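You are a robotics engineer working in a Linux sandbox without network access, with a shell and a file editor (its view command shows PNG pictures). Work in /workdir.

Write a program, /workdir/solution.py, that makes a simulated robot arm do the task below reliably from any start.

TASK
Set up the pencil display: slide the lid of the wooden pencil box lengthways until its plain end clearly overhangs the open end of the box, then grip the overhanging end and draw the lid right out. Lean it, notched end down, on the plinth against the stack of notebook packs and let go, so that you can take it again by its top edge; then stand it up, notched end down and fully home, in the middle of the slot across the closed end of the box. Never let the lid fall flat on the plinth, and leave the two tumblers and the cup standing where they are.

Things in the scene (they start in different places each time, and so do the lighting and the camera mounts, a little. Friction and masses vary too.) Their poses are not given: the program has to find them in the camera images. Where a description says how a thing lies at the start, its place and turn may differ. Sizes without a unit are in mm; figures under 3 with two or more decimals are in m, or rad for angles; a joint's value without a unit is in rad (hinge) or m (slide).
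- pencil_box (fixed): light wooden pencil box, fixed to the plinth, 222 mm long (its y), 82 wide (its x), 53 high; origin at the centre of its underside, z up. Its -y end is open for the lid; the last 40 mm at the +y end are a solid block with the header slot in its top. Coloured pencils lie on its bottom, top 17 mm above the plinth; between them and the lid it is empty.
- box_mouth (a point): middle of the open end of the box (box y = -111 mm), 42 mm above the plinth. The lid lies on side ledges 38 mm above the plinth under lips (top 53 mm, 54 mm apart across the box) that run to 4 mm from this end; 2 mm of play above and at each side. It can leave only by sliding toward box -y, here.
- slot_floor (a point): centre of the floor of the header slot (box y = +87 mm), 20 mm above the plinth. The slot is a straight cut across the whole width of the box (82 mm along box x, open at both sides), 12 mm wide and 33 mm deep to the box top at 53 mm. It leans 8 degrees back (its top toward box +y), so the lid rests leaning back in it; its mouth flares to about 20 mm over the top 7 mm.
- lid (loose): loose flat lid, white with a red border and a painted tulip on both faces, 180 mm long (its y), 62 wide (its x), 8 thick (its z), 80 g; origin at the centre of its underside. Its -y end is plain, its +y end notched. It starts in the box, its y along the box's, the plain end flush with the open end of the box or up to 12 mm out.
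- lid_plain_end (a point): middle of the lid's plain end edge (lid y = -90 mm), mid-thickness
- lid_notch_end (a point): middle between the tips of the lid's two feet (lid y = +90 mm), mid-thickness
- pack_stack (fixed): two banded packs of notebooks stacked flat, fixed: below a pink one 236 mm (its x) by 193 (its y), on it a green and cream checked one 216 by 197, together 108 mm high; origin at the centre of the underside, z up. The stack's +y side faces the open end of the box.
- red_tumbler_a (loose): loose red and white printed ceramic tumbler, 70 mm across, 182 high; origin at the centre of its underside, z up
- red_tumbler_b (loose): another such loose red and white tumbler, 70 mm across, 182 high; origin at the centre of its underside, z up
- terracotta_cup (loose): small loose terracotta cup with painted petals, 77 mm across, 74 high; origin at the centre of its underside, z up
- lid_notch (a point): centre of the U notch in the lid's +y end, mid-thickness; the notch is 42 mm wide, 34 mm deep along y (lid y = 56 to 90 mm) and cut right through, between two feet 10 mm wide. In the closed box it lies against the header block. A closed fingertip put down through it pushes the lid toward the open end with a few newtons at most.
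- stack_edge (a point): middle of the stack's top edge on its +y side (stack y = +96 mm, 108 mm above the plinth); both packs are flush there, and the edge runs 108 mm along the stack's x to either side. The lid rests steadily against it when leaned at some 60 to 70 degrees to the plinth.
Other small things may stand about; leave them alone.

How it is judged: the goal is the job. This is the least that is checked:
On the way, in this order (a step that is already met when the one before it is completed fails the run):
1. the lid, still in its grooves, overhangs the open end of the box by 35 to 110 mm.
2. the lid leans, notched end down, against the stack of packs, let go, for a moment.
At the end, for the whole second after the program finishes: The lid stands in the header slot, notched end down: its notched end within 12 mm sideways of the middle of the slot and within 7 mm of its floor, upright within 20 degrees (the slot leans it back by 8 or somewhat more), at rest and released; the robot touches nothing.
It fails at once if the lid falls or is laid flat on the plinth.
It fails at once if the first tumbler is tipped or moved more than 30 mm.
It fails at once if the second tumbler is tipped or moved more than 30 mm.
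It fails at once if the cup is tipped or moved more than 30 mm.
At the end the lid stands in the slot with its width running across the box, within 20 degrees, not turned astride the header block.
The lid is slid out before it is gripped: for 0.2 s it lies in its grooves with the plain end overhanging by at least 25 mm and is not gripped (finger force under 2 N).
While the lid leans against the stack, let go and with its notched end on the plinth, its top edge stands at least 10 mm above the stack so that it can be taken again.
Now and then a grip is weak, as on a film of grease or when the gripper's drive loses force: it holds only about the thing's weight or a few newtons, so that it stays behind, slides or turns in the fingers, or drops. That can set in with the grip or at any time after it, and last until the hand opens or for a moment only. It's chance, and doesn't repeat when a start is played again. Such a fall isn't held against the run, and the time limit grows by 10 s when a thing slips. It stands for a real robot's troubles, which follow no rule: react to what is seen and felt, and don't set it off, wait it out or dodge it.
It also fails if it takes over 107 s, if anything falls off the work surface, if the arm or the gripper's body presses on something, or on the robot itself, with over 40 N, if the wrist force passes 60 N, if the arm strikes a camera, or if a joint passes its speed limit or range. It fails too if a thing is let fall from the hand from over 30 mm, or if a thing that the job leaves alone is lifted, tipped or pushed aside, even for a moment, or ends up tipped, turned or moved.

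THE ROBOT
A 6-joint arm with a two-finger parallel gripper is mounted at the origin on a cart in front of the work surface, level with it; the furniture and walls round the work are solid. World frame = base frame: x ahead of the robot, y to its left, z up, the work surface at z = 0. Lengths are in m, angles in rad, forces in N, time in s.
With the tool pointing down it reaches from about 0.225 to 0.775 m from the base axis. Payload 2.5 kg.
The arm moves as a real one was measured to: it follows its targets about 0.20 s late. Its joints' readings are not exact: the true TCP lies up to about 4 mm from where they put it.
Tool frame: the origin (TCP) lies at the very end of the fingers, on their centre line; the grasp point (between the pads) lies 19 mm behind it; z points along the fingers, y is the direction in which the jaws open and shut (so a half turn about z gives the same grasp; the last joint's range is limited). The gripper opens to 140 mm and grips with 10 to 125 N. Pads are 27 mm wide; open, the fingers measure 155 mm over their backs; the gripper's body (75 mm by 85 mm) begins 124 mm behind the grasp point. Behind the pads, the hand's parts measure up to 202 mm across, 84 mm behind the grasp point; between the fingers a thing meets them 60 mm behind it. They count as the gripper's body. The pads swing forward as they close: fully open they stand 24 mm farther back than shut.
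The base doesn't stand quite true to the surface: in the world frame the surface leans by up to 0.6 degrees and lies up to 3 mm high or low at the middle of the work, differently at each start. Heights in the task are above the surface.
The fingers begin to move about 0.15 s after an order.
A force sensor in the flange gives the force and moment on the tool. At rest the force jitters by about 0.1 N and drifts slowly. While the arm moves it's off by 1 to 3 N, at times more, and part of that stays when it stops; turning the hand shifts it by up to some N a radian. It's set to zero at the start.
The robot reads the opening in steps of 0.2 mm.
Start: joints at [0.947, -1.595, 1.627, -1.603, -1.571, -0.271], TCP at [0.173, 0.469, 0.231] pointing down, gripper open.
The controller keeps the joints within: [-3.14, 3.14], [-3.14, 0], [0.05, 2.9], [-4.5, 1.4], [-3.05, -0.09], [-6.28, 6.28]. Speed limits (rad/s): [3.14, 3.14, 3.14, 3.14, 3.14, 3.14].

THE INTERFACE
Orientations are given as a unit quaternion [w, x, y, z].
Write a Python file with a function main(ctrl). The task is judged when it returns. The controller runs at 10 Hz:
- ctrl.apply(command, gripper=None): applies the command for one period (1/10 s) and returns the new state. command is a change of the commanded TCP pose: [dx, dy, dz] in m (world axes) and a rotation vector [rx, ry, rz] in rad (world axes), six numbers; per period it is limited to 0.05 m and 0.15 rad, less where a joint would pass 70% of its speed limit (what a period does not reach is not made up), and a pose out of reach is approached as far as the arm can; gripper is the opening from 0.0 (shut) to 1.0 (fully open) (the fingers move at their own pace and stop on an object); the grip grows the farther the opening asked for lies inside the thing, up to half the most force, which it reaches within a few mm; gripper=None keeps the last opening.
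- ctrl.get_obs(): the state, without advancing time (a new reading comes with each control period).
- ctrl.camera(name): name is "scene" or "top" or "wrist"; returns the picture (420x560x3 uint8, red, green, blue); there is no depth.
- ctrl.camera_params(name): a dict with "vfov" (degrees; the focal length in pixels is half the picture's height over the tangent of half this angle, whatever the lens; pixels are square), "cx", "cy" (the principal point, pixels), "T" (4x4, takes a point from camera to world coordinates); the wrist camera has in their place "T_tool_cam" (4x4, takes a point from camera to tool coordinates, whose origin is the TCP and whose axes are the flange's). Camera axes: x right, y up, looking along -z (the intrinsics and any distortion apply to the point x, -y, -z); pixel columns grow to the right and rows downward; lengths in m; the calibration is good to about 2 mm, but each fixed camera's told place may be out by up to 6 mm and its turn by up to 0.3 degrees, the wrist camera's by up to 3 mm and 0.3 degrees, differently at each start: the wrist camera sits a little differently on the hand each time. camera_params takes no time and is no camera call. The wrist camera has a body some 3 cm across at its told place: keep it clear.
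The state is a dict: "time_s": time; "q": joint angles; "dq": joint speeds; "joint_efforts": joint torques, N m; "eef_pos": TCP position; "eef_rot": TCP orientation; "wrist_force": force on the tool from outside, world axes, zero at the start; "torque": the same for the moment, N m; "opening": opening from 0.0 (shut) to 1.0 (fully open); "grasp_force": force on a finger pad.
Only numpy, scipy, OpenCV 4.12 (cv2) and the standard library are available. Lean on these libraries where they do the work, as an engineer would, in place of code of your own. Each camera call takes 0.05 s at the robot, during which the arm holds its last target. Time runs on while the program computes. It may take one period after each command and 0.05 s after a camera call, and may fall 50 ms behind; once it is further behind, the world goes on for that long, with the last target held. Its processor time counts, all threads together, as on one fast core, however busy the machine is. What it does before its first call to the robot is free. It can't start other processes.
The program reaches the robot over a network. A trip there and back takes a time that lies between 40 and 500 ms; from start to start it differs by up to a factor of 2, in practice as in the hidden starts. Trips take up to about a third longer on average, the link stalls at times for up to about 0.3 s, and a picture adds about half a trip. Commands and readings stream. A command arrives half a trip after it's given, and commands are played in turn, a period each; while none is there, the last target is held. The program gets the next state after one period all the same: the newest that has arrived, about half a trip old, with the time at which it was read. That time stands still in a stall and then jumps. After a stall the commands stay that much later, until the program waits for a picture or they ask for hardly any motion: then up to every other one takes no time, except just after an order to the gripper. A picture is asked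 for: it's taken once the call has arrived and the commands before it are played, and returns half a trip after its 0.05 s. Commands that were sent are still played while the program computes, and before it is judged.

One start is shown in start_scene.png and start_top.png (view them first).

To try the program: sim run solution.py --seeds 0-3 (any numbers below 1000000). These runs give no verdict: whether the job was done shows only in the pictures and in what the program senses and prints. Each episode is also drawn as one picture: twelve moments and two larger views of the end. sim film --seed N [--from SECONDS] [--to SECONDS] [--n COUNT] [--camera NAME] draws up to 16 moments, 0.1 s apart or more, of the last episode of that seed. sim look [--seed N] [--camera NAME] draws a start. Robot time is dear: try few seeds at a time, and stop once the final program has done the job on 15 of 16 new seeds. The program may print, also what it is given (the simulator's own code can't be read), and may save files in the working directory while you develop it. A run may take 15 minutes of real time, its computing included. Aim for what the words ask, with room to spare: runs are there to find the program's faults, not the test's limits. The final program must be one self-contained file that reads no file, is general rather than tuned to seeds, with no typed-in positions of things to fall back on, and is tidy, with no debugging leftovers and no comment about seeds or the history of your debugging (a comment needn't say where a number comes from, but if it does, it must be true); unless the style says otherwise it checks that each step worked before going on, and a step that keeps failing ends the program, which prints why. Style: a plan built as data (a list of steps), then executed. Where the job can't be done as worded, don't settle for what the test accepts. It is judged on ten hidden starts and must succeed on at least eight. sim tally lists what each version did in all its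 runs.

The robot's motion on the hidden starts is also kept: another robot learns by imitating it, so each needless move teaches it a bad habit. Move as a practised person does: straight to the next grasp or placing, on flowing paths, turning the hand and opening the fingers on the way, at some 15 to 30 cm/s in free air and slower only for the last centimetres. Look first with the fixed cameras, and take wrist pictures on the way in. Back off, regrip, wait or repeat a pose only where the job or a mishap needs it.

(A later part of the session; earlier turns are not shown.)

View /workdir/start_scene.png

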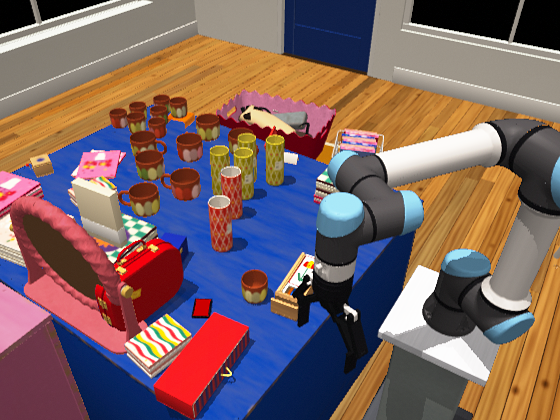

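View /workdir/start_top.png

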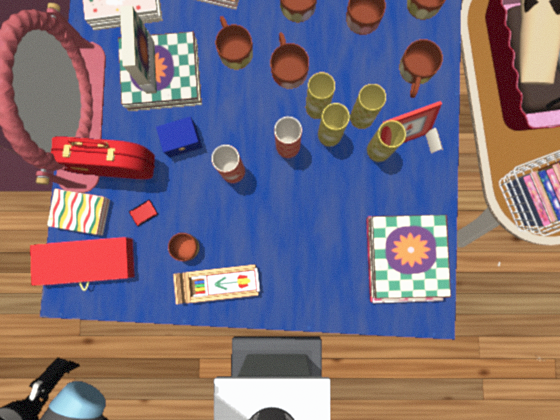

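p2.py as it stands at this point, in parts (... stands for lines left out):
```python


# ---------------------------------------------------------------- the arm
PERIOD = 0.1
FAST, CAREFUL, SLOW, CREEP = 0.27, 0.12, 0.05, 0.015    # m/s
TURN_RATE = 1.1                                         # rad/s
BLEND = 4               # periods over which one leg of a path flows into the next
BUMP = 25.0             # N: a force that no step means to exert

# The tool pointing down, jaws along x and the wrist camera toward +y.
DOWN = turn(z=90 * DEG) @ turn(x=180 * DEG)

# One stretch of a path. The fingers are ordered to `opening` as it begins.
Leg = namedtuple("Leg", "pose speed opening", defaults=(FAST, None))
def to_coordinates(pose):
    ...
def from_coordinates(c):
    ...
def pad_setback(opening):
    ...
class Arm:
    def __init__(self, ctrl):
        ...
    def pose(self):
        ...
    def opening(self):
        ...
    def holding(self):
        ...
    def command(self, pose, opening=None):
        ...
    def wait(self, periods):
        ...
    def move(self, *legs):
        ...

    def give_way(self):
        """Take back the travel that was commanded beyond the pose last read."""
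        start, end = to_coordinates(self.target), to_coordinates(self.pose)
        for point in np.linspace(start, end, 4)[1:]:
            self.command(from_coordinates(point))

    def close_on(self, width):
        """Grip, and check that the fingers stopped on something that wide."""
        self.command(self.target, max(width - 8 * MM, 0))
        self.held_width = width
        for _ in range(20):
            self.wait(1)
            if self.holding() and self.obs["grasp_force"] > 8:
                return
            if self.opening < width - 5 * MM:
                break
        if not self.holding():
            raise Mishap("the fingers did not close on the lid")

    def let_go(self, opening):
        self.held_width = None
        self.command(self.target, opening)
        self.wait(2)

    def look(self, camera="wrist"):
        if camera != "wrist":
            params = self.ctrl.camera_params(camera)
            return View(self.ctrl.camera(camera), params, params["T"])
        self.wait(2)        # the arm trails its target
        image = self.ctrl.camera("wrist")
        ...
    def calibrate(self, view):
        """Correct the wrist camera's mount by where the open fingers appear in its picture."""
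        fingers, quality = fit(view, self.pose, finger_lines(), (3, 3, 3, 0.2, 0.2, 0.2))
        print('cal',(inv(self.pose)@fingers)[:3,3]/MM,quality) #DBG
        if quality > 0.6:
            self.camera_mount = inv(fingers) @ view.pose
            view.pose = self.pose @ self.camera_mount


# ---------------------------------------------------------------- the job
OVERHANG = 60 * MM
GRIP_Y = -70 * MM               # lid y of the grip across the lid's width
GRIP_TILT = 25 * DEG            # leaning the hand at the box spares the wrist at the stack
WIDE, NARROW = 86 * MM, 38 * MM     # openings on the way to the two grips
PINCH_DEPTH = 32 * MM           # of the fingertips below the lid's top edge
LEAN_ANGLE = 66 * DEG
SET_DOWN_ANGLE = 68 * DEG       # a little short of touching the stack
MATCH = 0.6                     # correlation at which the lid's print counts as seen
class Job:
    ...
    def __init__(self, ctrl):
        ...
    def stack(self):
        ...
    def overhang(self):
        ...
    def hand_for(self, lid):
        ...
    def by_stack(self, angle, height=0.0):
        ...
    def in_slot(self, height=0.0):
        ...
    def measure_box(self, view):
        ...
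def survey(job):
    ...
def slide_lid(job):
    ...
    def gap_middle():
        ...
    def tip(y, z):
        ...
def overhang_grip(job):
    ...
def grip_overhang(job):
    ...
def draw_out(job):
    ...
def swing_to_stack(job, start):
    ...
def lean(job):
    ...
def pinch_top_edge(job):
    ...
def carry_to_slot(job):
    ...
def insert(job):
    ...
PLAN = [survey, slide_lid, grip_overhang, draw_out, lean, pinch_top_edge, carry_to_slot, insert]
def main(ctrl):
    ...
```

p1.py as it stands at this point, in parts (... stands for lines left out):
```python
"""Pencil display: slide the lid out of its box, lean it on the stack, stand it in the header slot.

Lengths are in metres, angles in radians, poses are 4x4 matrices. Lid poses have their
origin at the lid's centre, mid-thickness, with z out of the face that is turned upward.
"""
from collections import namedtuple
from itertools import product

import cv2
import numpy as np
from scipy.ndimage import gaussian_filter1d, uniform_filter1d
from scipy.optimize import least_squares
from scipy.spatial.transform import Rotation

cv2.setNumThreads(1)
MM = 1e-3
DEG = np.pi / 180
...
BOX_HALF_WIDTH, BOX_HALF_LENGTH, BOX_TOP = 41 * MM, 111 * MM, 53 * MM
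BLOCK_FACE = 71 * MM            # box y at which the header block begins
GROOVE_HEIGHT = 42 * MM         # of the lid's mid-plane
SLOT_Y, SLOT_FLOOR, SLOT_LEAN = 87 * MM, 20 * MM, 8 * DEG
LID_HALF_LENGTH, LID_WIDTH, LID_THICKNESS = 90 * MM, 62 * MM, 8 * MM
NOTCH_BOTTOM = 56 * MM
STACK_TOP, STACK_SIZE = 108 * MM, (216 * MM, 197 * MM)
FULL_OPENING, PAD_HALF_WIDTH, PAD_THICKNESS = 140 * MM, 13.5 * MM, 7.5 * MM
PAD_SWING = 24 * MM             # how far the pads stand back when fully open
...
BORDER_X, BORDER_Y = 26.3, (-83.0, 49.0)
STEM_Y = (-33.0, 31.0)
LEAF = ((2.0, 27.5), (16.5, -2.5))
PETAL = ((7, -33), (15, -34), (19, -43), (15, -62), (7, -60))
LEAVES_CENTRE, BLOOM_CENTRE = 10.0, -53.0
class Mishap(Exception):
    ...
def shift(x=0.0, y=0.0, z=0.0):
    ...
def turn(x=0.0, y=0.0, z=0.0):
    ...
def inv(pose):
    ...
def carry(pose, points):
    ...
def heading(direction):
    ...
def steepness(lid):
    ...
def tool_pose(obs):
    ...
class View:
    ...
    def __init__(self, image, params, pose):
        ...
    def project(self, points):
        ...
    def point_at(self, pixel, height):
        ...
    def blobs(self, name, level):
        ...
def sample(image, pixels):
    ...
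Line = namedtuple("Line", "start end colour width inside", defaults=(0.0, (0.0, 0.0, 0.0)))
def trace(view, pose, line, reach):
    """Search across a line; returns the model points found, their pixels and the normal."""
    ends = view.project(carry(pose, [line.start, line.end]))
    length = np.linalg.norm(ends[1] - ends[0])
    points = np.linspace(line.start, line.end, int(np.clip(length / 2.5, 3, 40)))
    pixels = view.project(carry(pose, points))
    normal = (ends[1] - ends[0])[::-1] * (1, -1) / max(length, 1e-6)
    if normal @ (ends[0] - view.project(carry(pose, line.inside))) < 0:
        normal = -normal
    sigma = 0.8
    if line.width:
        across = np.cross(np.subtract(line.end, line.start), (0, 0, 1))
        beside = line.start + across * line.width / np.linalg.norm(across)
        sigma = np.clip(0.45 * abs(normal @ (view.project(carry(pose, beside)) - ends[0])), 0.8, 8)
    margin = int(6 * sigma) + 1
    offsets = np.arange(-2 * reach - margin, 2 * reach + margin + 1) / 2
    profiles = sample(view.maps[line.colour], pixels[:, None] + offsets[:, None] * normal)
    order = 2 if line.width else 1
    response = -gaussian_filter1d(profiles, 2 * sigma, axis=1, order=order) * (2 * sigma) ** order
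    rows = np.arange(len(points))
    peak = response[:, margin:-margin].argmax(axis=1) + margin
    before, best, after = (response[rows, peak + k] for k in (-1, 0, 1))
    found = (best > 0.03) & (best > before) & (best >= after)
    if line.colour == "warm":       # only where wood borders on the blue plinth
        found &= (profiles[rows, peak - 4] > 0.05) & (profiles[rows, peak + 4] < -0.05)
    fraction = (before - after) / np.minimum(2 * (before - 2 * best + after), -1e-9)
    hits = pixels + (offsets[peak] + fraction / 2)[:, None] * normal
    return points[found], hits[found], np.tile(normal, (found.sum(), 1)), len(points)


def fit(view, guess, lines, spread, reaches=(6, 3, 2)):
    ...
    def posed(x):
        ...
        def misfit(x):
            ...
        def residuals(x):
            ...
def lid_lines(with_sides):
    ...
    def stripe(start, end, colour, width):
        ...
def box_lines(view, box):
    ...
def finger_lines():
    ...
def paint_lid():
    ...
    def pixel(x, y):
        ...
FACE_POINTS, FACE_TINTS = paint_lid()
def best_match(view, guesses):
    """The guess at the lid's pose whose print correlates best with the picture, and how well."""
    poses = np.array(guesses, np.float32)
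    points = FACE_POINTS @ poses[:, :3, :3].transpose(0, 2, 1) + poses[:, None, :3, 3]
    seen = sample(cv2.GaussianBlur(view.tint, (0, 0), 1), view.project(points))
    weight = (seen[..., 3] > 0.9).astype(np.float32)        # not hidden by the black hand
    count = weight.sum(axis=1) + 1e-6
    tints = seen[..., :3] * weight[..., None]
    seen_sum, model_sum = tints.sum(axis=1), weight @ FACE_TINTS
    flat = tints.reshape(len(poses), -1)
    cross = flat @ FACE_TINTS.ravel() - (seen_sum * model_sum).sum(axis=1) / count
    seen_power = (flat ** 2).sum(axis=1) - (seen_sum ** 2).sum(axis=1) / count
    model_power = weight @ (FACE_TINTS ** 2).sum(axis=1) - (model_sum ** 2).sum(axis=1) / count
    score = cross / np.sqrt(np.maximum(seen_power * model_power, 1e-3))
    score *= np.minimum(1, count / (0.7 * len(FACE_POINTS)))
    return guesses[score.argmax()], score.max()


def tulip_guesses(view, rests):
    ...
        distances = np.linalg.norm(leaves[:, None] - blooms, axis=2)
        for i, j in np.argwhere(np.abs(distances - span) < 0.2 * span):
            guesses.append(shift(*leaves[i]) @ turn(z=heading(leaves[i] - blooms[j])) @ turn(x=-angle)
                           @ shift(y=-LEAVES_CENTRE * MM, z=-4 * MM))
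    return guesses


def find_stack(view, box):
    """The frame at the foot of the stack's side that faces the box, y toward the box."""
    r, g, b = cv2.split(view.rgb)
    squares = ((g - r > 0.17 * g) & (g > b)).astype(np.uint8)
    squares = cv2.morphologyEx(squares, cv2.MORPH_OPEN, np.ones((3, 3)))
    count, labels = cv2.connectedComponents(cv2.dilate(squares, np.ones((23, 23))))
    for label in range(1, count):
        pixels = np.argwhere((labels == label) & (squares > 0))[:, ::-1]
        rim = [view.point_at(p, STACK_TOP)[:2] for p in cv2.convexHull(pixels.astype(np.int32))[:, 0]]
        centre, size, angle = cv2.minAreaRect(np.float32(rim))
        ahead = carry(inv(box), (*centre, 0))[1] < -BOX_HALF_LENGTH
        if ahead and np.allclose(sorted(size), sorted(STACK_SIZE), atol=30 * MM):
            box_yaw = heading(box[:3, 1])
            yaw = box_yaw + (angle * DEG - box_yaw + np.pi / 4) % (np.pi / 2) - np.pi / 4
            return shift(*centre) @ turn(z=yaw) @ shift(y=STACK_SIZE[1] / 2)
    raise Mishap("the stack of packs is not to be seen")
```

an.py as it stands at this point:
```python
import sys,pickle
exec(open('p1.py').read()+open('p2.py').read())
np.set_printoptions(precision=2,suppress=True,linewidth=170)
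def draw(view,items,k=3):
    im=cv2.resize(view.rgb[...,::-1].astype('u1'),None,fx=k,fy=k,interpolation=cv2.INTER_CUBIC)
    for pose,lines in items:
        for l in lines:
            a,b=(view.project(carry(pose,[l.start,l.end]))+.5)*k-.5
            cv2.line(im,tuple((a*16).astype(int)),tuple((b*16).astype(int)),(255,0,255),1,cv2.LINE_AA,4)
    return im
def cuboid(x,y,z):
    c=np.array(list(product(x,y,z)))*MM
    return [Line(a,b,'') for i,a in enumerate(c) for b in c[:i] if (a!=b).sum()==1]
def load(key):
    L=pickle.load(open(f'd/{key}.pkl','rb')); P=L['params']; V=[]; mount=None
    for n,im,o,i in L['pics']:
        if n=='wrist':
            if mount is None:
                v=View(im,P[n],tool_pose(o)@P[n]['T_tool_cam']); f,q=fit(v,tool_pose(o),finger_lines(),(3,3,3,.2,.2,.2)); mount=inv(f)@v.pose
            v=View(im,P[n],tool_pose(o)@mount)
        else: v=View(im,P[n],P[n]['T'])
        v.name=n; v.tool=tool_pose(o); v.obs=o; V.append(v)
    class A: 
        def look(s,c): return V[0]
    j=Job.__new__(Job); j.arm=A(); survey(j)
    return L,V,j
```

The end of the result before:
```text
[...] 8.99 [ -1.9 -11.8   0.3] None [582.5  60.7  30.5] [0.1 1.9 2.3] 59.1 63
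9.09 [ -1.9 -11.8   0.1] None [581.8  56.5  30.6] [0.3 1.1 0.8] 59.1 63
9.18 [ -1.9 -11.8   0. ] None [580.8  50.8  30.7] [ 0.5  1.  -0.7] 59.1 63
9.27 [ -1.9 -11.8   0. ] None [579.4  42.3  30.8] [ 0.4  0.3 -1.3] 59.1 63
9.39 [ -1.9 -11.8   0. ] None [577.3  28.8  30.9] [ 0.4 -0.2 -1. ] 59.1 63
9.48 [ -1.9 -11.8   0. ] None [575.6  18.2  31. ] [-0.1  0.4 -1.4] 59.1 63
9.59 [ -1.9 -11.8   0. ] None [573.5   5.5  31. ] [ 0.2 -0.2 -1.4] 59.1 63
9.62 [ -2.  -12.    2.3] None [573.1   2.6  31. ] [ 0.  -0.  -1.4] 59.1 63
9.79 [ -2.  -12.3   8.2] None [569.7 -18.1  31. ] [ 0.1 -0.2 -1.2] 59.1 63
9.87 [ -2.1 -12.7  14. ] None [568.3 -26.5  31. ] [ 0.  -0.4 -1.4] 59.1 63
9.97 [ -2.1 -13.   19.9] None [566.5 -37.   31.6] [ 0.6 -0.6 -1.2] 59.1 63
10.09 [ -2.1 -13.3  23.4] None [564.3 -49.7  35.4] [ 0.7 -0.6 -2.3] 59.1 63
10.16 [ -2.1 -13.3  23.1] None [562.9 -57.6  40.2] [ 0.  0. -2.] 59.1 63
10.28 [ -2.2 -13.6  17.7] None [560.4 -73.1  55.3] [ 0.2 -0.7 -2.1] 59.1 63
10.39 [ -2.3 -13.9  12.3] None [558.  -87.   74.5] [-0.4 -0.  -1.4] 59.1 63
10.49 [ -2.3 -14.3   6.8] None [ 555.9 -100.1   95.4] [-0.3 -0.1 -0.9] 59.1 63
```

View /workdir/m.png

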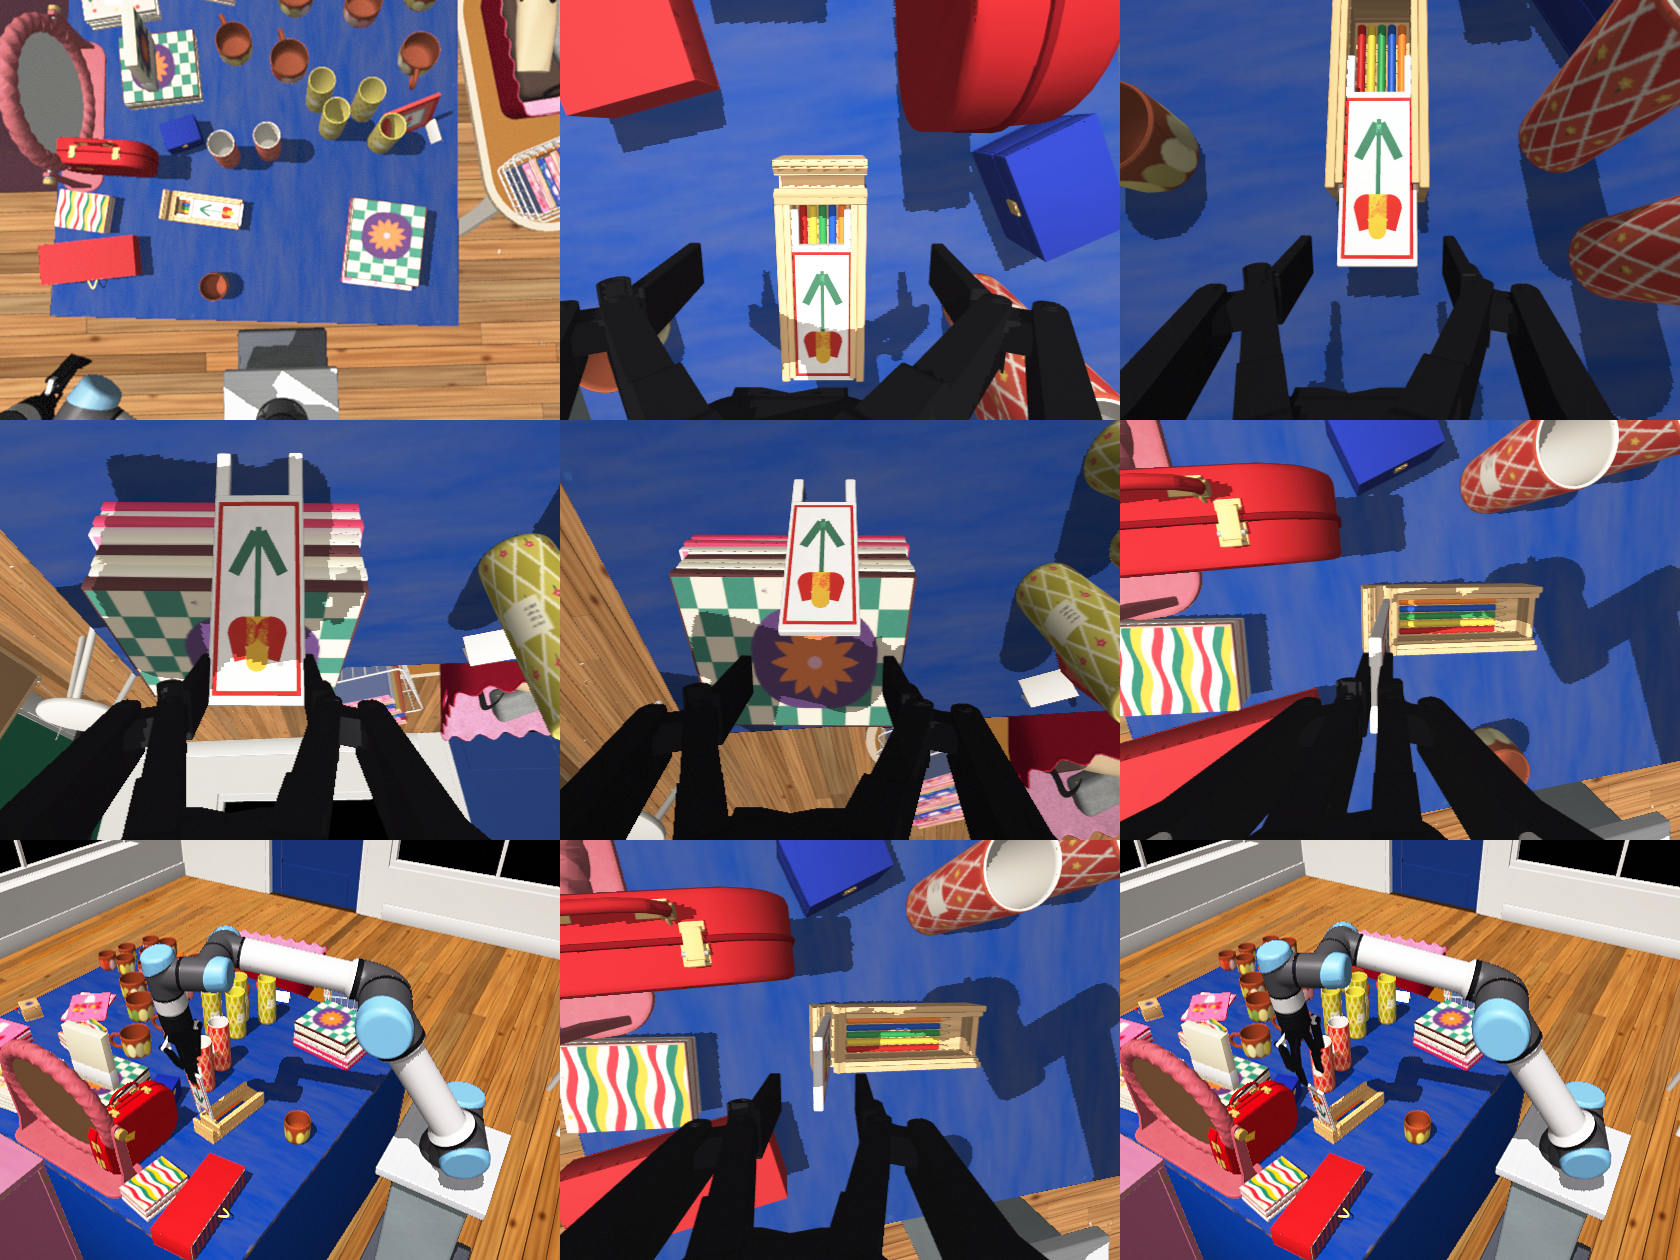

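```bash
cd /workdir; python3 - <<'E'
s=open('p2.py').read()
s=s[:s.index("# ---------------------------------------------------------------- the job")]
a=s.index("    def close_on"); b=s.index("    def let_go")
s=s[:a]+'''    def close_on(self, width):
        """Grip something that wide; a grip that feels slack is taken anew."""
        for _ in range(2):
            self.command(self.target, max(width - SQUEEZE, 0))
            self.held_width, slack = width, 0
            for _ in range(20):
                self.wait(1)
                if self.holding() and self.obs["grasp_force"] > 8:
                    return
                slack += self.holding()
                if slack > 5 or self.opening < width - 5 * MM:
                    break
            if not self.holding():
                raise Mishap("the fingers did not close on the lid")
            self.let_go(width + 15 * MM)
            self.wait(6)
        raise Mishap("the fingers have no force")

'''+s[b:]
s=s.replace("TURN_RATE = 1.1 ","TURN_RATE = 1.25")
s=s.replace("BUMP = 25.0 ","SQUEEZE, EASE = 8 * MM, 0.6 * MM    # asked of the fingers for a firm and for a yielding grip\nBUMP = 25.0 ")
s=s.replace("from scipy.ndimage import gaussian_filter1d, uniform_filter1d","")
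s+='''# ---------------------------------------------------------------- what is known of the scene
OVERHANG = 60 * MM
GRIP_Y = -70 * MM               # lid y of the grip across the lid's width
GRIP_DEPTH = 15 * MM            # of the fingertips beyond the lid in that grip
GRIP_TILT = 25 * DEG            # tilting the hand at the box spares the wrist at the stack
PINCH_DEPTH = 32 * MM           # of the fingertips below the lid's top edge
WIDE, NARROW = 86 * MM, 40 * MM     # openings on the way to these two grips
LEAN_ANGLE = 66 * DEG
SET_DOWN_ANGLE = 68 * DEG       # a little short of touching the stack
SLOT_HOVER = 60 * MM            # of the feet above the slot's floor
MATCH, EXPLAINED = 0.6, 0.4     # least correlation and share of lines for a thing to count as seen


class Job:
    def __init__(self, ctrl):
        self.arm = Arm(ctrl)
        self.home = self.arm.pose
        self.overview = None        # the first picture of the top camera
        self.box = self.lid = None
        self.stack_in_box = None    # kept relative to the box, so that camera errors cancel
        self.lid_in_hand = None
        self.heights = []           # of the box, one per wrist picture
        self.leaned = False

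    @property
    def stack(self):
        return self.box @ self.stack_in_box

    def lid_y(self):
        """Where the lid's centre is along the box."""
        return (inv(self.box) @ self.lid)[1, 3]

    def overhang(self):
        return LID_HALF_LENGTH - BOX_HALF_LENGTH - self.lid_y()

    def floor_under(self, point, margin):
        """The height of the plinth, the box or the stack, whichever is highest near a point."""
        x, y, _ = carry(inv(self.box), point)
        if abs(x) < BOX_HALF_WIDTH + margin and abs(y) < BOX_HALF_LENGTH + margin:
            return BOX_TOP
        x, y, _ = carry(inv(self.stack), point)
        if abs(x) < STACK_SIZE[0] / 2 + margin and -STACK_SIZE[1] - margin < y < margin:
            return STACK_TOP
        return 0.0

    def hand_for(self, lid):
        """The tool pose that brings the held lid to a pose."""
        return lid @ inv(self.lid_in_hand)

    def by_stack(self, angle, height=0.0, away=0.0):
        """The lid in line with the box, its feet where they belong for leaning on the stack."""
        along = np.clip(carry(inv(self.stack_in_box), (0, self.stack_in_box[1, 3], 0))[0], -0.05, 0.05)
        return (self.stack @ shift(along, STACK_TOP / np.tan(LEAN_ANGLE) + away, height)
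                @ turn(x=-angle) @ shift(y=-LID_HALF_LENGTH, z=LID_THICKNESS / 2))

    def in_slot(self, height=0.0, lean=SLOT_LEAN):
        """The lid in line with the slot, its feet a height above the floor."""
        return (self.box @ shift(y=SLOT_Y, z=SLOT_FLOOR) @ turn(x=-90 * DEG - lean)
                @ shift(y=-LID_HALF_LENGTH - height))

    def measure_box(self, view):
        """Refine the box, and the lid in its grooves, from a wrist picture."""
        lid, score = best_match(view, [self.lid @ shift(x * MM, y * MM)
                                       for x, y in product(range(-15, 16, 3), range(-21, 22, 3))])
        lid, lid_quality = fit(view, lid, lid_lines(False), (4, 4, 4, 0, 0, 2), (4, 2))
        if score < MATCH or lid_quality < EXPLAINED:
            raise Mishap("the wrist camera does not see the lid in the box")
        # A slope of the plinth misleads views from the two ends in opposite ways.
        self.heights.append(lid[2, 3] - GROOVE_HEIGHT)
        height = np.mean(self.heights)
        lid[:3, 3] = view.point_at(view.project(lid[:3, 3]), height + GROOVE_HEIGHT)
        box = self.box @ shift(x=(inv(self.box) @ lid)[0, 3], z=height - self.box[2, 3])
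        box, box_quality = fit(view, box, box_lines(view, box), (3, 8, 0, 0, 0, 1), (12, 3, 2))
        print('box %.2f %.2f %.2f'%(score,lid_quality,box_quality),'dbox',(inv(self.box)@box)[:3,3]/MM,'%.2f'%(heading((inv(self.box)@box)[:3,1])/DEG),'lid',(inv(box)@lid)[:2,3]/MM,'z',np.array(self.heights)/MM) #DBG
        if box_quality < EXPLAINED:
            raise Mishap("the wrist camera does not see the box")
        self.box, self.lid = box, lid

    def leans_on_stack(self):
        foot = carry(inv(self.stack) @ self.lid, (0, LID_HALF_LENGTH, 0))
        facing = self.lid[:3, 0] @ self.stack[:3, 0] > np.cos(20 * DEG)
        return (facing and 55 * DEG < steepness(self.lid) < 88 * DEG
                and abs(foot[0]) < STACK_SIZE[0] / 2 and 0 < foot[1] < 0.09 and foot[2] < 0.025)

    def lies_in_grooves(self):
        lid = inv(self.box) @ self.lid
        square = Rotation.from_matrix(lid[:3, :3]).magnitude() < 8 * DEG
        return (square and abs(lid[0, 3]) < 8 * MM and abs(lid[2, 3] - GROOVE_HEIGHT) < 8 * MM
                and -8 * MM < self.overhang() < 110 * MM)

    def stands_in_slot(self):
        """Whether the scene camera, allowing for its own errors, sees the lid upright in the slot."""
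        view = self.arm.look("scene")
        guesses = [shift(x * MM, 0, z * MM) @ self.in_slot(lean=lean * DEG)
                   for x, z, lean in product(range(-18, 19, 3), range(-15, 16, 3), (8, 16))]
        print('stands',best_match(view, guesses)[1],best_match(view, guesses)[0][:3,3]/MM-self.in_slot()[:3,3]/MM) #DBG
        return best_match(view, guesses)[1] > MATCH


# ---------------------------------------------------------------- the steps
def survey(job):
    view = job.overview = job.arm.look("top")
    lid, score = best_match(view, tulip_guesses(view, [(GROOVE_HEIGHT, 0)]))
    if score < MATCH:
        raise Mishap("the top camera does not see the lid")
    box = lid @ shift(y=BOX_HALF_LENGTH - LID_HALF_LENGTH, z=-GROOVE_HEIGHT)
    box, quality = fit(view, box, box_lines(view, box), (5, 10, 0, 0, 0, 5))
    if quality < EXPLAINED:
        raise Mishap("the top camera does not see the box")
    job.stack_in_box = inv(box) @ find_stack(view, box)
    job.box, job.lid = box, box @ shift(y=(inv(box) @ lid)[1, 3], z=GROOVE_HEIGHT)


def slide_lid(job):
    """Put the closed fingertips down through the notch and push the lid out."""
    arm = job.arm

    def gap_middle():
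        return (BLOCK_FACE + job.lid_y() + NOTCH_BOTTOM) / 2

    def tip(y, z):
        return job.box @ shift(y=y, z=z) @ DOWN

    arm.move(Leg(tip(gap_middle(), 0.13), FAST, FULL_OPENING))
    view = arm.look()
    arm.calibrate(view)
    job.measure_box(view)
    start, depth = gap_middle(), 32 * MM
    job.lid = job.lid @ shift(y=job.overhang() - OVERHANG)
    end = job.lid_y() + NOTCH_BOTTOM + PAD_HALF_WIDTH
    approach_overhang(job,
                      Leg(tip(start, 0.065), 0.1, 0.0), Leg(tip(start, depth), 0.07),
                      Leg(tip(start - 3 * MM, depth), 0.02), Leg(tip(end, depth), 0.09),
                      Leg(tip(end, 0.075), CAREFUL))


def overhang_grip(job):
    """Pads on the lid's side edges near its plain end, square to the grooves."""
    return (job.box @ shift(y=job.lid_y() + GRIP_Y, z=GROOVE_HEIGHT) @ turn(x=GRIP_TILT) @ DOWN
            @ shift(z=GRIP_DEPTH + pad_setback(LID_WIDTH)))


def approach_overhang(job, *lead_in):
    job.arm.move(*lead_in, Leg(overhang_grip(job) @ shift(z=-0.06), FAST, WIDE))
    job.measure_box(job.arm.look())
    if job.overhang() < OVERHANG - 12 * MM:
        raise Mishap("the lid did not slide out far enough")


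def grip_overhang(job):
    arm, grip = job.arm, overhang_grip(job)
    arm.move(Leg(grip @ shift(z=-0.02), CAREFUL), Leg(grip, 0.07))
    arm.wait(1)
    arm.close_on(LID_WIDTH)
    job.lid = job.box @ shift(y=job.lid_y(), z=GROOVE_HEIGHT)
    job.lid_in_hand = inv(grip) @ job.lid


def draw_out(job):
    """Draw the lid along the grooves, just off the ledges, and swing it up before the stack."""
    def drawn(distance):
        return shift(*(-job.box[:3, 1] * distance + (0, 0, 1 * MM))) @ job.arm.target

    travel = max(2 * LID_HALF_LENGTH - job.overhang(), 0) + 14 * MM
    swing_to_stack(job, Leg(drawn(10 * MM), CAREFUL), Leg(drawn(travel), CAREFUL))


def swing_to_stack(job, *lead_in):
    """The hand rises early, so that a lid that has swung down in the fingers clears the plinth."""
    start = lead_in[-1].pose if lead_in else job.arm.target
    end = job.hand_for(job.by_stack(SET_DOWN_ANGLE, height=25 * MM, away=35 * MM))
    middle = 0.55 * to_coordinates(start) + 0.45 * to_coordinates(end)
    middle[2] = max(middle[2], end[2, 3] - 15 * MM)
    job.arm.move(*lead_in, Leg(from_coordinates(middle)), Leg(end))


def set_down(job):
    """Put the feet on the plinth and let go. A lid that hangs steeply is first tipped about them."""
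    arm = job.arm
    view = arm.look()
    held = arm.pose @ job.lid_in_hand
    lid, score = best_match(view, [
        held @ shift(y=GRIP_Y, z=z * MM) @ turn(x=-swing * DEG) @ shift(y=y * MM - GRIP_Y)
        for swing, y, z in product(range(-12, 71, 4), range(-4, 33, 4), (-12, -6, 0, 6, 12))])
    lid, quality = fit(view, lid, lid_lines(True), (2, 4, 4, 4, 1, 1))
    d=inv(held)@lid; print('held %.2f %.2f'%(score,quality),d[:3,3]/MM,Rotation.from_matrix(d[:3,:3]).as_rotvec()/DEG) #DBG
    if score < MATCH or quality < EXPLAINED:
        raise Mishap("the wrist camera does not see the lid in the fingers")
    swing = Rotation.from_matrix(held[:3, :3].T @ lid[:3, :3]).as_rotvec()[0]
    _, y, z = carry(inv(held) @ lid, (0, GRIP_Y, 0))
    job.lid_in_hand = job.lid_in_hand @ shift(y=y, z=z) @ turn(x=swing) @ shift(y=-GRIP_Y)

    def hand(angle, height):
        return job.hand_for(job.by_stack(angle, height))

    hang = min(steepness(lid), 90 * DEG)
    if hang < SET_DOWN_ANGLE + 6 * DEG:
        legs = [Leg(hand(SET_DOWN_ANGLE, 6 * MM), CAREFUL),
                Leg(hand(SET_DOWN_ANGLE, -1 * MM), CREEP, LID_WIDTH - EASE)]
    else:
        legs = [Leg(hand(hang, 8 * MM), 0.08, LID_WIDTH - EASE), Leg(hand(hang, -3 * MM), CREEP)]
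        legs += [Leg(hand(angle, -2 * MM), 0.08) for angle in np.linspace(hang, SET_DOWN_ANGLE, 5)[1:]]
    arm.move(*legs)
    arm.wait(1)
    arm.let_go(WIDE)
    job.lid = job.by_stack(LEAN_ANGLE)


def inspect_lean(job):
    """Lift the open hand off the lid, already turning toward the next grip, and see how it leans."""
    above = job.lid @ shift(y=-LID_HALF_LENGTH - 30 * MM, z=5 * MM) @ turn(x=45 * DEG) @ DOWN
    job.arm.move(Leg(above, 0.18))
    view = job.arm.look()
    lid, score = locate_lid(view, job.box[2, 3])
    d=inv(job.lid)@lid; print('leaning %.2f'%score,d[:3,3]/MM,Rotation.from_matrix(d[:3,:3]).as_rotvec()/DEG,'foot',carry(inv(job.stack)@lid,(0,.09,-.004))/MM) #DBG
    if score < MATCH:
        raise Mishap("the wrist camera does not see the lid at the stack")
    job.lid = lid
    if not job.leans_on_stack():
        raise Mishap("the lid is not leaning on the stack")
    job.leaned = True


def pinch_top_edge(job):
    """The jaws are centred a little off the stack, so that they never press the lid onto it."""
    on_lid = shift(y=PINCH_DEPTH - LID_HALF_LENGTH) @ turn(x=-90 * DEG)
    pinch = job.lid @ shift(z=4 * MM) @ on_lid
    job.arm.move(Leg(pinch @ shift(z=-PINCH_DEPTH - 25 * MM), FAST, NARROW),
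                 Leg(pinch @ shift(z=-12 * MM), 0.1), Leg(pinch, SLOW))
    job.arm.wait(1)
    job.arm.close_on(LID_THICKNESS)
    job.lid_in_hand = inv(on_lid)


def carry_to_slot(job):
    hover = job.hand_for(job.in_slot(SLOT_HOVER))
    lifted = shift(*(job.stack[:3, 1] * 8 * MM + (0, 0, 30 * MM))) @ job.arm.target
    middle = 0.6 * to_coordinates(lifted) + 0.4 * to_coordinates(hover)
    middle[2] = hover[2, 3] + 5 * MM
    job.arm.move(Leg(lifted, CAREFUL), Leg(from_coordinates(middle)), Leg(hover))


def insert(job):
    """Aim afresh, since the arm's error differs from pose to pose, and lower the lid home."""
    arm = job.arm
    view = arm.look()
    box, quality = fit(view, job.box, box_lines(view, job.box), (4, 4, 0, 0, 0, 0.3), (9, 3, 2))
    print('slot %.2f'%quality,(inv(job.box)@box)[:3,3]/MM) #DBG
    if quality < EXPLAINED:
        raise Mishap("the wrist camera does not see the box")
    job.box = box

    def hand(height):
        return job.hand_for(job.in_slot(height))

    try:
        arm.move(Leg(hand(40 * MM), 0.08, LID_THICKNESS - EASE), Leg(hand(6 * MM), SLOW), Leg(hand(0), CREEP))
    except Mishap:
        # A lid that has slid down in the fingers meets the floor early.
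        if (inv(hand(0)) @ arm.pose)[2, 3] < -22 * MM:
            raise
    arm.wait(2)
    arm.let_go(NARROW + 10 * MM)
    arm.move(Leg(arm.target @ shift(z=-0.075), 0.18))


def check_display(job):
    if not job.stands_in_slot():
        raise Mishap("the lid is not standing in the slot")


# ---------------------------------------------------------------- after a mishap
def back_to_hover(job):
    job.arm.move(Leg(job.hand_for(job.in_slot(SLOT_HOVER)), 0.08, 0.0))


def pick_up(job):
    """Take a lid that lies somewhere by its side edges, and bring it before the stack."""
    arm, lid = job.arm, job.lid
    frame = shift(*carry(lid, (0, GRIP_Y, 0))) @ turn(z=heading(lid[:3, 1]))
    pads = carry(frame, [(side * WIDE / 2, 0, 0) for side in (-1, 1)])
    room = frame[2, 3] - job.box[2, 3] - max(job.floor_under(pad, PAD_HALF_WIDTH) for pad in pads)
    if room < -3 * MM or crowded(job, frame):
        raise Mishap("there is no room for the fingers beside the lid")
    room = max(room, LID_THICKNESS / 2) if room > 8 * MM else LID_THICKNESS / 2
    tilt = GRIP_TILT - steepness(lid) if room > 30 * MM else max(-steepness(lid), 0)
    depth = min(GRIP_DEPTH, (room - 2 * MM - PAD_HALF_WIDTH * abs(np.sin(tilt))) / np.cos(tilt))
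    grip = frame @ turn(x=tilt) @ DOWN @ shift(z=depth + pad_setback(LID_WIDTH))
    above = grip @ shift(z=-0.06)
    arm.move(Leg(shift(z=max(0.2 - above[2, 3], 0)) @ above, FAST, WIDE), Leg(above),
             Leg(grip @ shift(z=-0.012), CAREFUL), Leg(grip, 0.03))
    arm.wait(1)
    arm.close_on(LID_WIDTH)
    job.lid_in_hand = inv(grip) @ lid
    if under_lips(job, lid):
        return draw_out(job)
    if lid[:3, 0] @ job.stack[:3, 0] > np.cos(25 * DEG):
        return swing_to_stack(job, Leg(shift(z=0.07) @ grip, CAREFUL))
    # Turn it round above everything that stands on the plinth.
    swing_to_stack(job, Leg(shift(z=0.22 - grip[2, 3]) @ grip, 0.18),
                   Leg(job.hand_for(job.by_stack(0, height=0.22, away=0.18))))


def under_lips(job, lid):
    feet = carry(lid, (0, LID_HALF_LENGTH, 0))
    along = lid[:3, 1] @ job.box[:3, 1] > np.cos(25 * DEG)
    return along and feet[2] - job.box[2, 3] < job.floor_under(feet, 5 * MM) == BOX_TOP


def crowded(job, frame):
    """Whether the first picture shows anything but plinth, box or stack where the hand would go."""
    spots = carry(frame, [(x, y, 0) for x in np.linspace(-0.07, 0.07, 15) for y in (-0.012, 0.012)])
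    spots[:, 2] = 0
    spots = spots[[job.floor_under(spot, 35 * MM) == 0 for spot in spots]]
    return len(spots) > 0 and (sample(job.overview.maps["warm"], job.overview.project(spots)[None]) > 0).sum() > 3


def look_for_lid(job, place):
    """Search with the wrist camera, from above a place; the top camera is asked if that fails."""
    arm = job.arm
    for _ in range(2):
        lookout = (shift(*place[:2], 0.25) @ turn(z=heading(job.box[:3, 1])) @ shift(y=-0.05)
                   @ turn(x=-10 * DEG) @ DOWN)
        arm.move(Leg(lookout))
        lid, score = locate_lid(arm.look(), job.box[2, 3])
        print('lookout',score,lid is not None and (lid[:3,3]/MM,steepness(lid)/DEG,heading(lid[:3,1])/DEG)) #DBG
        if score > MATCH:
            return lid
        lid, score = locate_lid(arm.look("top"), job.box[2, 3])
        if score < MATCH:
            arm.move(Leg(shift(z=0.03) @ job.home))
            lid, score = locate_lid(arm.look("top"), job.box[2, 3])
        if score < MATCH:
            break
        place = lid[:3, 3]
    raise Mishap("the lid is nowhere to be seen")


def replan(job):
    """Find out how things stand, and return the steps that finish the job from there."""
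    arm = job.arm
    if job.box is None:
        return PLAN
    place = job.lid[:3, 3]
    if arm.held_width and job.lid_in_hand is not None:
        carried = arm.pose @ job.lid_in_hand
        place = carried[:3, 3]
        if arm.holding() and arm.held_width == LID_THICKNESS:
            return [back_to_hover, *plan_from(insert)]
        if arm.holding() and not under_lips(job, carried):
            return [swing_to_stack, *plan_from(set_down)]
    in_box = job.floor_under(arm.pose[:3, 3], 0) == BOX_TOP and arm.pose[2, 3] < 0.07
    arm.let_go(0.0 if in_box else WIDE if arm.opening > NARROW + 10 * MM else NARROW)
    backed = arm.target @ shift(z=-0.04)
    arm.move(Leg(backed, CAREFUL), Leg(shift(z=max(0.24 - backed[2, 3], 0)) @ backed, FAST, WIDE))
    if job.leaned and job.stands_in_slot():
        return []
    job.lid = look_for_lid(job, place)
    if job.lies_in_grooves():
        job.lid = job.box @ shift(y=job.lid_y(), z=GROOVE_HEIGHT)
        if job.overhang() < OVERHANG - 8 * MM:
            return plan_from(slide_lid)
        return [approach_overhang, *plan_from(grip_overhang)]
    if job.leans_on_stack():
        return plan_from(inspect_lean)
    return [pick_up, *plan_from(set_down)]


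# ---------------------------------------------------------------- the plan
PLAN = [survey, slide_lid, grip_overhang, draw_out, set_down, inspect_lean,
        pinch_top_edge, carry_to_slot, insert, check_display]
TRIES = 3       # of any one step


def plan_from(step):
    return PLAN[PLAN.index(step):]


def main(ctrl):
    job = Job(ctrl)
    steps, failures = list(PLAN), Counter()
    while steps:
        step = steps.pop(0)
        try:
            if step is replan:
                steps = list(replan(job))
            else:
                step(job)
        except Mishap as mishap:
            failures[step] += 1
            print(f"{step.__name__} at {job.arm.obs['time_s']:.1f} s: {mishap}")
            if failures[step] == TRIES:
                print(f"Giving up: {step.__name__} failed {TRIES} times.")
                return
            steps = [replan]
    print("The lid stands in the slot.")
'''
open('p2.py','w').write(s)
s=open('p1.py').read()
s=s.replace("gaussian_filter1d, uniform_filter1d","gaussian_filter1d").replace("import namedtuple","import Counter, namedtuple")
s=s.replace('''    poses = np.array(guesses, np.float32)
''','''    if not guesses:
        return None, 0.0
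    poses = np.array(guesses, np.float32)
''')
s=s.replace('''def find_stack(''','''def locate_lid(view, plinth):
    """The pose of a lid that lies flat or propped up anywhere in a picture, and how well it matches."""
    rests = [(height, 0) for height in (4 * MM, GROOVE_HEIGHT, BOX_TOP + 4 * MM, STACK_TOP + 4 * MM)]
    rests += [(4 * MM + LID_HALF_LENGTH * abs(np.sin(a * DEG)), a * DEG)
              for a in (-36, -24, -12, 12, 24, 36, 48, 58, 66, 74, 82)]
    lid, score = best_match(view, tulip_guesses(view, [(plinth + height, a) for height, a in rests]))
    if lid is None:
        return None, 0.0
    lid, score = best_match(view, [lid @ shift(x * MM, y * MM) @ turn(y=roll * DEG, z=yaw * DEG)
                                   for x, y, roll, yaw in product((-2, 0, 2), range(-8, 9, 2), (-25, 0, 25),
                                                                  (-3, 0, 3))])
    lid, quality = fit(view, lid, lid_lines(True), (5, 5, 10, 8, 8, 3), (8, 4, 2))
    return lid, max(score, best_match(view, [lid])[1]) if quality > 0.3 else 0.0


def find_stack(''')
open('p1.py','w').write(s)
s=open('p2.py').read()
s=s.replace("""        fingers, quality = fit(view, self.pose""","""        fingers, quality = fit(view, self.pose""")
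s=s.replace("room = max(room, LID_THICKNESS / 2) if room > 8 * MM else LID_THICKNESS / 2","room = room if room > 8 * MM else LID_THICKNESS / 2")
open('p2.py','w').write(s)
E
cat > t4.py <<'E'
exec(open('an.py').read())
import time
L,V,j=load('4042')
for v in V:
    t=time.time(); lid,s=locate_lid(v,0); print(v.name,round(s,2),lid is not None and (lid[:3,3]/MM,round(steepness(lid)/DEG,1),round(heading(lid[:3,1])/DEG,1),round(lid[2,0]/DEG,1)),round(time.time()-t,2))
j.measure_box(V[1])
for k in (-1,-3):
  j.arm.look=lambda c:V[k]; j.stands_in_slot()
E
sed -i 's/j=Job.__new__(Job);/j=Job.__new__(Job); j.heights=[];/' an.py; python3 t4.py
```

```text
top 0.0 (array([601.28, 185.87,  -2.07]), np.float64(-9.1), np.float64(-16.1), np.float64(-20.9)) 0.15
wrist 0.91 (array([605.  , 183.69,  46.15]), np.float64(-1.5), np.float64(-9.3), np.float64(-0.0)) 0.13
wrist 0.87 (array([592.95, 123.68,  47.53]), np.float64(0.2), np.float64(-9.1), np.float64(-0.6)) 0.13
wrist 0.85 (array([ 542.78, -180.41,  110.  ]), np.float64(68.8), np.float64(-8.4), np.float64(0.0)) 0.13
wrist 0.92 (array([ 542.92, -181.75,   87.35]), np.float64(65.6), np.float64(-9.1), np.float64(0.3)) 0.14
wrist 0.33 (array([619.49, 571.43,  66.31]), np.float64(45.5), np.float64(6.8), np.float64(-14.8)) 0.14
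scene 0.0 (array([ 487.25, -244.51,   70.11]), np.float64(50.2), np.float64(36.9), np.float64(-12.3)) 0.15
wrist 0.0 (array([617.92, 558.31,  94.05]), np.float64(80.6), np.float64(-14.9), np.float64(-3.4)) 0.15
scene 0.83 (array([631.25, 315.78,  89.04]), np.float64(80.8), np.float64(165.0), np.float64(1.0)) 0.16
box 0.89 1.00 1.00 dbox [-1.59 -3.63 -0.91] 0.32 lid [  0.18 -27.06] z [-0.91]
stands 0.7235079 [  9.   0. -15.]
stands 0.01407726 [-6.  0. 15.]
```

```bash
cd /workdir; python3 - <<'E'
s=open('p1.py').read()
a=s.index("def locate_lid"); b=s.index("def find_stack")
s=s[:a]+'''def spot_lid(view, plinth):
    """The rough pose of a lid that lies flat or propped up anywhere, and how well it matches."""
    rests = [(height, 0) for height in (4 * MM, GROOVE_HEIGHT, BOX_TOP + 4 * MM, STACK_TOP + 4 * MM)]
    rests += [(4 * MM + LID_HALF_LENGTH * abs(np.sin(a * DEG)), a * DEG)
              for a in (-36, -24, -12, 12, 24, 36, 48, 58, 66, 74, 82)]
    lid, _ = best_match(view, tulip_guesses(view, [(plinth + height, a) for height, a in rests]))
    if lid is None:
        return None, 0.0
    nudges = product((-2, 0, 2), range(-8, 9, 2), (-25, 0, 25), (-3, 0, 3))
    return best_match(view, [lid @ shift(x * MM, y * MM) @ turn(y=roll * DEG, z=yaw * DEG)
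                             for x, y, roll, yaw in nudges])


def locate_lid(view, plinth):
    """The same, but exact; this needs a close view."""
    lid, _ = spot_lid(view, plinth)
    if lid is None:
        return None, 0.0
    lid, quality = fit(view, lid, lid_lines(True), (5, 5, 10, 8, 8, 3), (8, 4, 2))
    return best_match(view, [lid] if quality > 0.3 else [])


'''+s[b:]
open('p1.py','w').write(s)
s=open('p2.py').read()
s=s.replace('locate_lid(arm.look("top")','spot_lid(arm.look("top")')
a=s.index("    def stands_in_slot"); b=s.index("# ---------------------------------------------------------------- the steps")
s=s[:a]+'''    def stands_in_slot(self):
        """Whether the scene camera sees the lid home in the slot, judged against the box in its picture."""
        view = self.arm.look("scene")
        box, q = fit(view, self.box, box_lines(view, self.box), (12, 12, 0, 0, 0, 0.5), (10, 4, 2))
        home = box @ inv(self.box)
        guesses = [home @ self.in_slot(lean=lean * DEG) @ shift(x * MM)
                   for x, lean in product(range(-10, 11, 2), range(2, 23, 2))]
        b=best_match(view, guesses); print('stands %.2f %.2f'%(q,b[1]),home[:3,3]/MM,carry(inv(box)@b[0],(0,.09,0))[0]/MM,steepness(b[0])/DEG) #DBG
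        return best_match(view, guesses)[1] > MATCH


'''+s[b:]
open('p2.py','w').write(s)
E
python3 t4.py | sed -n '1p;10,$p';  cat p1.py p2.py wrap.py > dev.py; sim run dev.py --seeds 4-9
```

```text
top 0.0 False 0.14
box 0.89 1.00 1.00 dbox [-1.59 -3.63 -0.91] 0.32 lid [  0.18 -27.06] z [-0.91]
stands 0.94 0.83 [-9.45 14.37  0.  ] -1.1066270420729476e-13 100.0
stands 0.94 -0.05 [-9.51 14.36  0.  ] 9.999999999999897 102.0
seed 4: ran (25.32 s, 0.49 s of it while the program computed)
  peaks (forces smoothed over 0.04 s; joint_speed as a share of its limit): {'wrist_N': 18.41, 'joint_speed': 0.4}
  printed:
    cal [-0.65 -0.29  3.11] 1.0
    box 0.87 1.00 1.00 dbox [7.63 1.35 2.82] 0.55 lid [  0.18 -30.09] z [2.82]
    box 0.86 1.00 0.65 dbox [-1.63  0.    1.57] -0.06 lid [  0.34 -82.77] z [2.82 5.95]
    held 0.94 0.99 [0.08 2.43 1.65] [-1.67 -0.01  0.05]
    leaning 0.87 [ 0.97 -2.77  1.54] [ 1.73 -0.2   0.21] foot [23.99 50.87  4.19]
    slot 1.00 [-0.35  2.37  0.  ]
    stands 0.96 0.71 [-2.33 -2.27  0.  ] 2.000000000000113 106.0
    The lid stands in the slot.
    key 1932
seed 5: ran (25.95 s, 0.35 s of it while the program computed)
  peaks (forces smoothed over 0.04 s; joint_speed as a share of its limit): {'wrist_N': 26.57, 'joint_speed': 0.38}
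  printed:
    cal [1.12 0.51 1.92] 1.0
    box 0.92 1.00 1.00 dbox [ 3.54  0.37 -2.01] 0.38 lid [ -1.06 -30.87] z [-2.01]
    box 0.88 1.00 0.64 dbox [-1.76 -0.02  2.36] -0.09 lid [ -1.24 -81.88] z [-2.01  2.71]
    held 0.90 0.99 [-0.7   1.59  2.09] [-0.62 -0.08  0.6 ]
    leaning 0.89 [-1.41 -1.26  0.49] [ 2.35 -0.11 -0.11] foot [25.28 51.44  2.77]
    slot 1.00 [-0.35  3.41  0.  ]
    insert at 23.2 s: the hand bumped into something
    stands 0.89 0.87 [ 5.39 -4.59  0.  ] -2.2199980057040346e-13 100.0
    The lid stands in the slot.
    key 6888
seed 6: ran (51.63 s, 0.27 s of it while the program computed)
  peaks (forces smoothed over 0.04 s; joint_speed as a share of its limit): {'wrist_N': 30.73, 'joint_speed': 0.4}
  printed:
    cal [-1.45  0.5  -1.27] 1.0
    box 0.87 1.00 1.00 dbox [ 3.28 -0.55  1.82] 0.18 lid [  1.04 -27.55] z [1.82]
    box 0.89 1.00 0.64 dbox [-3.43  0.03  1.35] -0.16 lid [  1.6  -81.55] z [1.82 4.53]
    held 0.90 1.00 [0.76 1.37 2.38] [-1.3   0.17 -0.44]
    leaning 0.89 [ 1.68 -3.2   5.96] [-0.81  0.2  -0.23] foot [ 2.83 51.04  4.89]
    slot 1.00 [-0.36  5.92  0.  ]
    stands 0.98 -0.06 [ 6.99 -4.41  0.  ] 10.000000000000119 98.0
    check_display at 23.0 s: the lid is not standing in the slot
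    stands 0.98 -0.06 [ 6.99 -4.39  0.  ] 10.000000000000009 98.0
    lookout 0.0 False
    lookout 0.8385271 (array([525.07, 205.08,  13.18]), np.float64(0.5082784568498943), np.float64(-97.90066035938976))
    pick_up at 33.9 s: the lid slipped out of the fingers
    stands 0.88 -0.06 [ 7.   -4.47  0.  ] 10.000000000000009 98.0
    lookout 0.83837676 (array([524.83, 201.72,  12.04]), np.float64(0.8018944022905687), np.float64(-97.1299857750417))
    pick_up at 41.7 s: the fingers did not close on the lid
    replan at 42.4 s: the hand bumped into something
    stands 0.88 -0.06 [ 6.96 -4.32  0.  ] 10.000000000000119 98.0
    lookout 0.83991545 (array([525.27, 202.77,  13.15]), np.float64(0.17781416563718785), np.float64(-97.46861469435403))
    pick_up at 50.1 s: the fingers did not close on the lid
    Giving up: pick_up failed 3 times.
    key 3627
seed 7: stopped at 24.10 s: the force at the wrist passed 60 N (24.1 s, 0.42 s of it while the program computed)
  peaks (forces smoothed over 0.04 s; joint_speed as a share of its limit): {'wrist_N': 61.89, 'joint_speed': 0.39}
  printed:
    cal [-1.51 -1.    0.22] 1.0
    box 0.87 1.00 1.00 dbox [ 2.08 -0.43  1.1 ] 0.26 lid [ -0.44 -25.32] z [1.1]
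    box 0.87 1.00 0.64 dbox [-2.12 -0.01  1.73] -0.21 lid [  0.02 -82.2 ] z [1.1  4.56]
    held 0.89 0.99 [-0.07  1.24  1.83] [-1.18 -0.23  0.15]
    leaning 0.89 [ 0.21 -0.81  1.67] [ 1.47 -0.23 -0.3 ] foot [-18.44  51.42   2.29]
    slot 1.00 [-0.61  3.31  0.  ]
    insert at 23.7 s: the hand bumped into something
seed 8: ran (25.78 s, 0.29 s of it while the program computed)
  peaks (forces smoothed over 0.04 s; joint_speed as a share of its limit): {'wrist_N': 22.95, 'joint_speed': 0.36}
  printed:
    cal [-1.88 -1.2   0.41] 1.0
    box 0.85 1.00 1.00 dbox [ 4.57  0.37 -0.51] 0.40 lid [  0.75 -29.74] z [-0.51]
    box 0.89 1.00 0.65 dbox [-2.43  0.03  1.28] -0.26 lid [  1.23 -81.93] z [-0.51  2.06]
    held 0.90 1.00 [0.63 1.51 1.97] [-1.54  0.06 -0.3 ]
    leaning 0.88 [ 1.47 -3.33  4.96] [ 0.27  0.01 -0.22] foot [ 4.18 51.66  5.22]
    slot 1.00 [-0.26  3.16  0.  ]
    stands 0.86 0.81 [ 7.47 -6.52  0.  ] -2.3094346566417215e-16 106.0
    The lid stands in the slot.
    key 2182
seed 9: ran (15.27 s, 0.23 s of it while the program computed)
  peaks (forces smoothed over 0.04 s; joint_speed as a share of its limit): {'wrist_N': 6.82, 'joint_speed': 0.37}
  printed:
    cal [-0.99  0.95  0.23] 1.0
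    box 0.89 1.00 1.00 dbox [-5.   -1.06 -1.4 ] 0.41 lid [  0.42 -24.25] z [-1.4]
    box 0.89 1.00 0.64 dbox [-1.35  0.02  1.81] -0.19 lid [  1.11 -81.33] z [-1.4   2.22]
    held 0.92 0.99 [0.47 1.69 1.9 ] [-1.31 -0.02 -0.22]
    Traceback (most recent call last):
      File "/workdir/dev.py", line 875, in main
        try: _main(C())
             ~~~~~^^^^^
      File "/workdir/dev.py", line 853, in main
        step(job)
        ~~~~^^^^^
      File "/workdir/dev.py", line 680, in inspect_lean
        d=inv(job.lid)@lid; print('leaning %.2f'%score,d[:3,3]/MM,Rotation.from_matrix(d[:3,:3]).as_rotvec()/DEG,'foot',carry(inv(job.stack)@lid,(0,.09,-.004))/MM) #DBG
          ~~~~~~~~~~~~^~~~
    ValueError: matmul: Input operand 1 does not have enough dimensions (has 0, gufunc core with signature (n?,k),(k,m?)->(n?,m?) requires 1)
    
    key 5713
seed 4 drawn, picture: /workdir/pics/film_11_4.png
seed 5 drawn, picture: /workdir/pics/film_11_5.png
seed 6 drawn, picture: /workdir/pics/film_11_6.png
seed 7 drawn, picture: /workdir/pics/film_11_7.png
seed 8 drawn, picture: /workdir/pics/film_11_8.png
seed 9 drawn, picture: /workdir/pics/film_11_9.png
6 run
```

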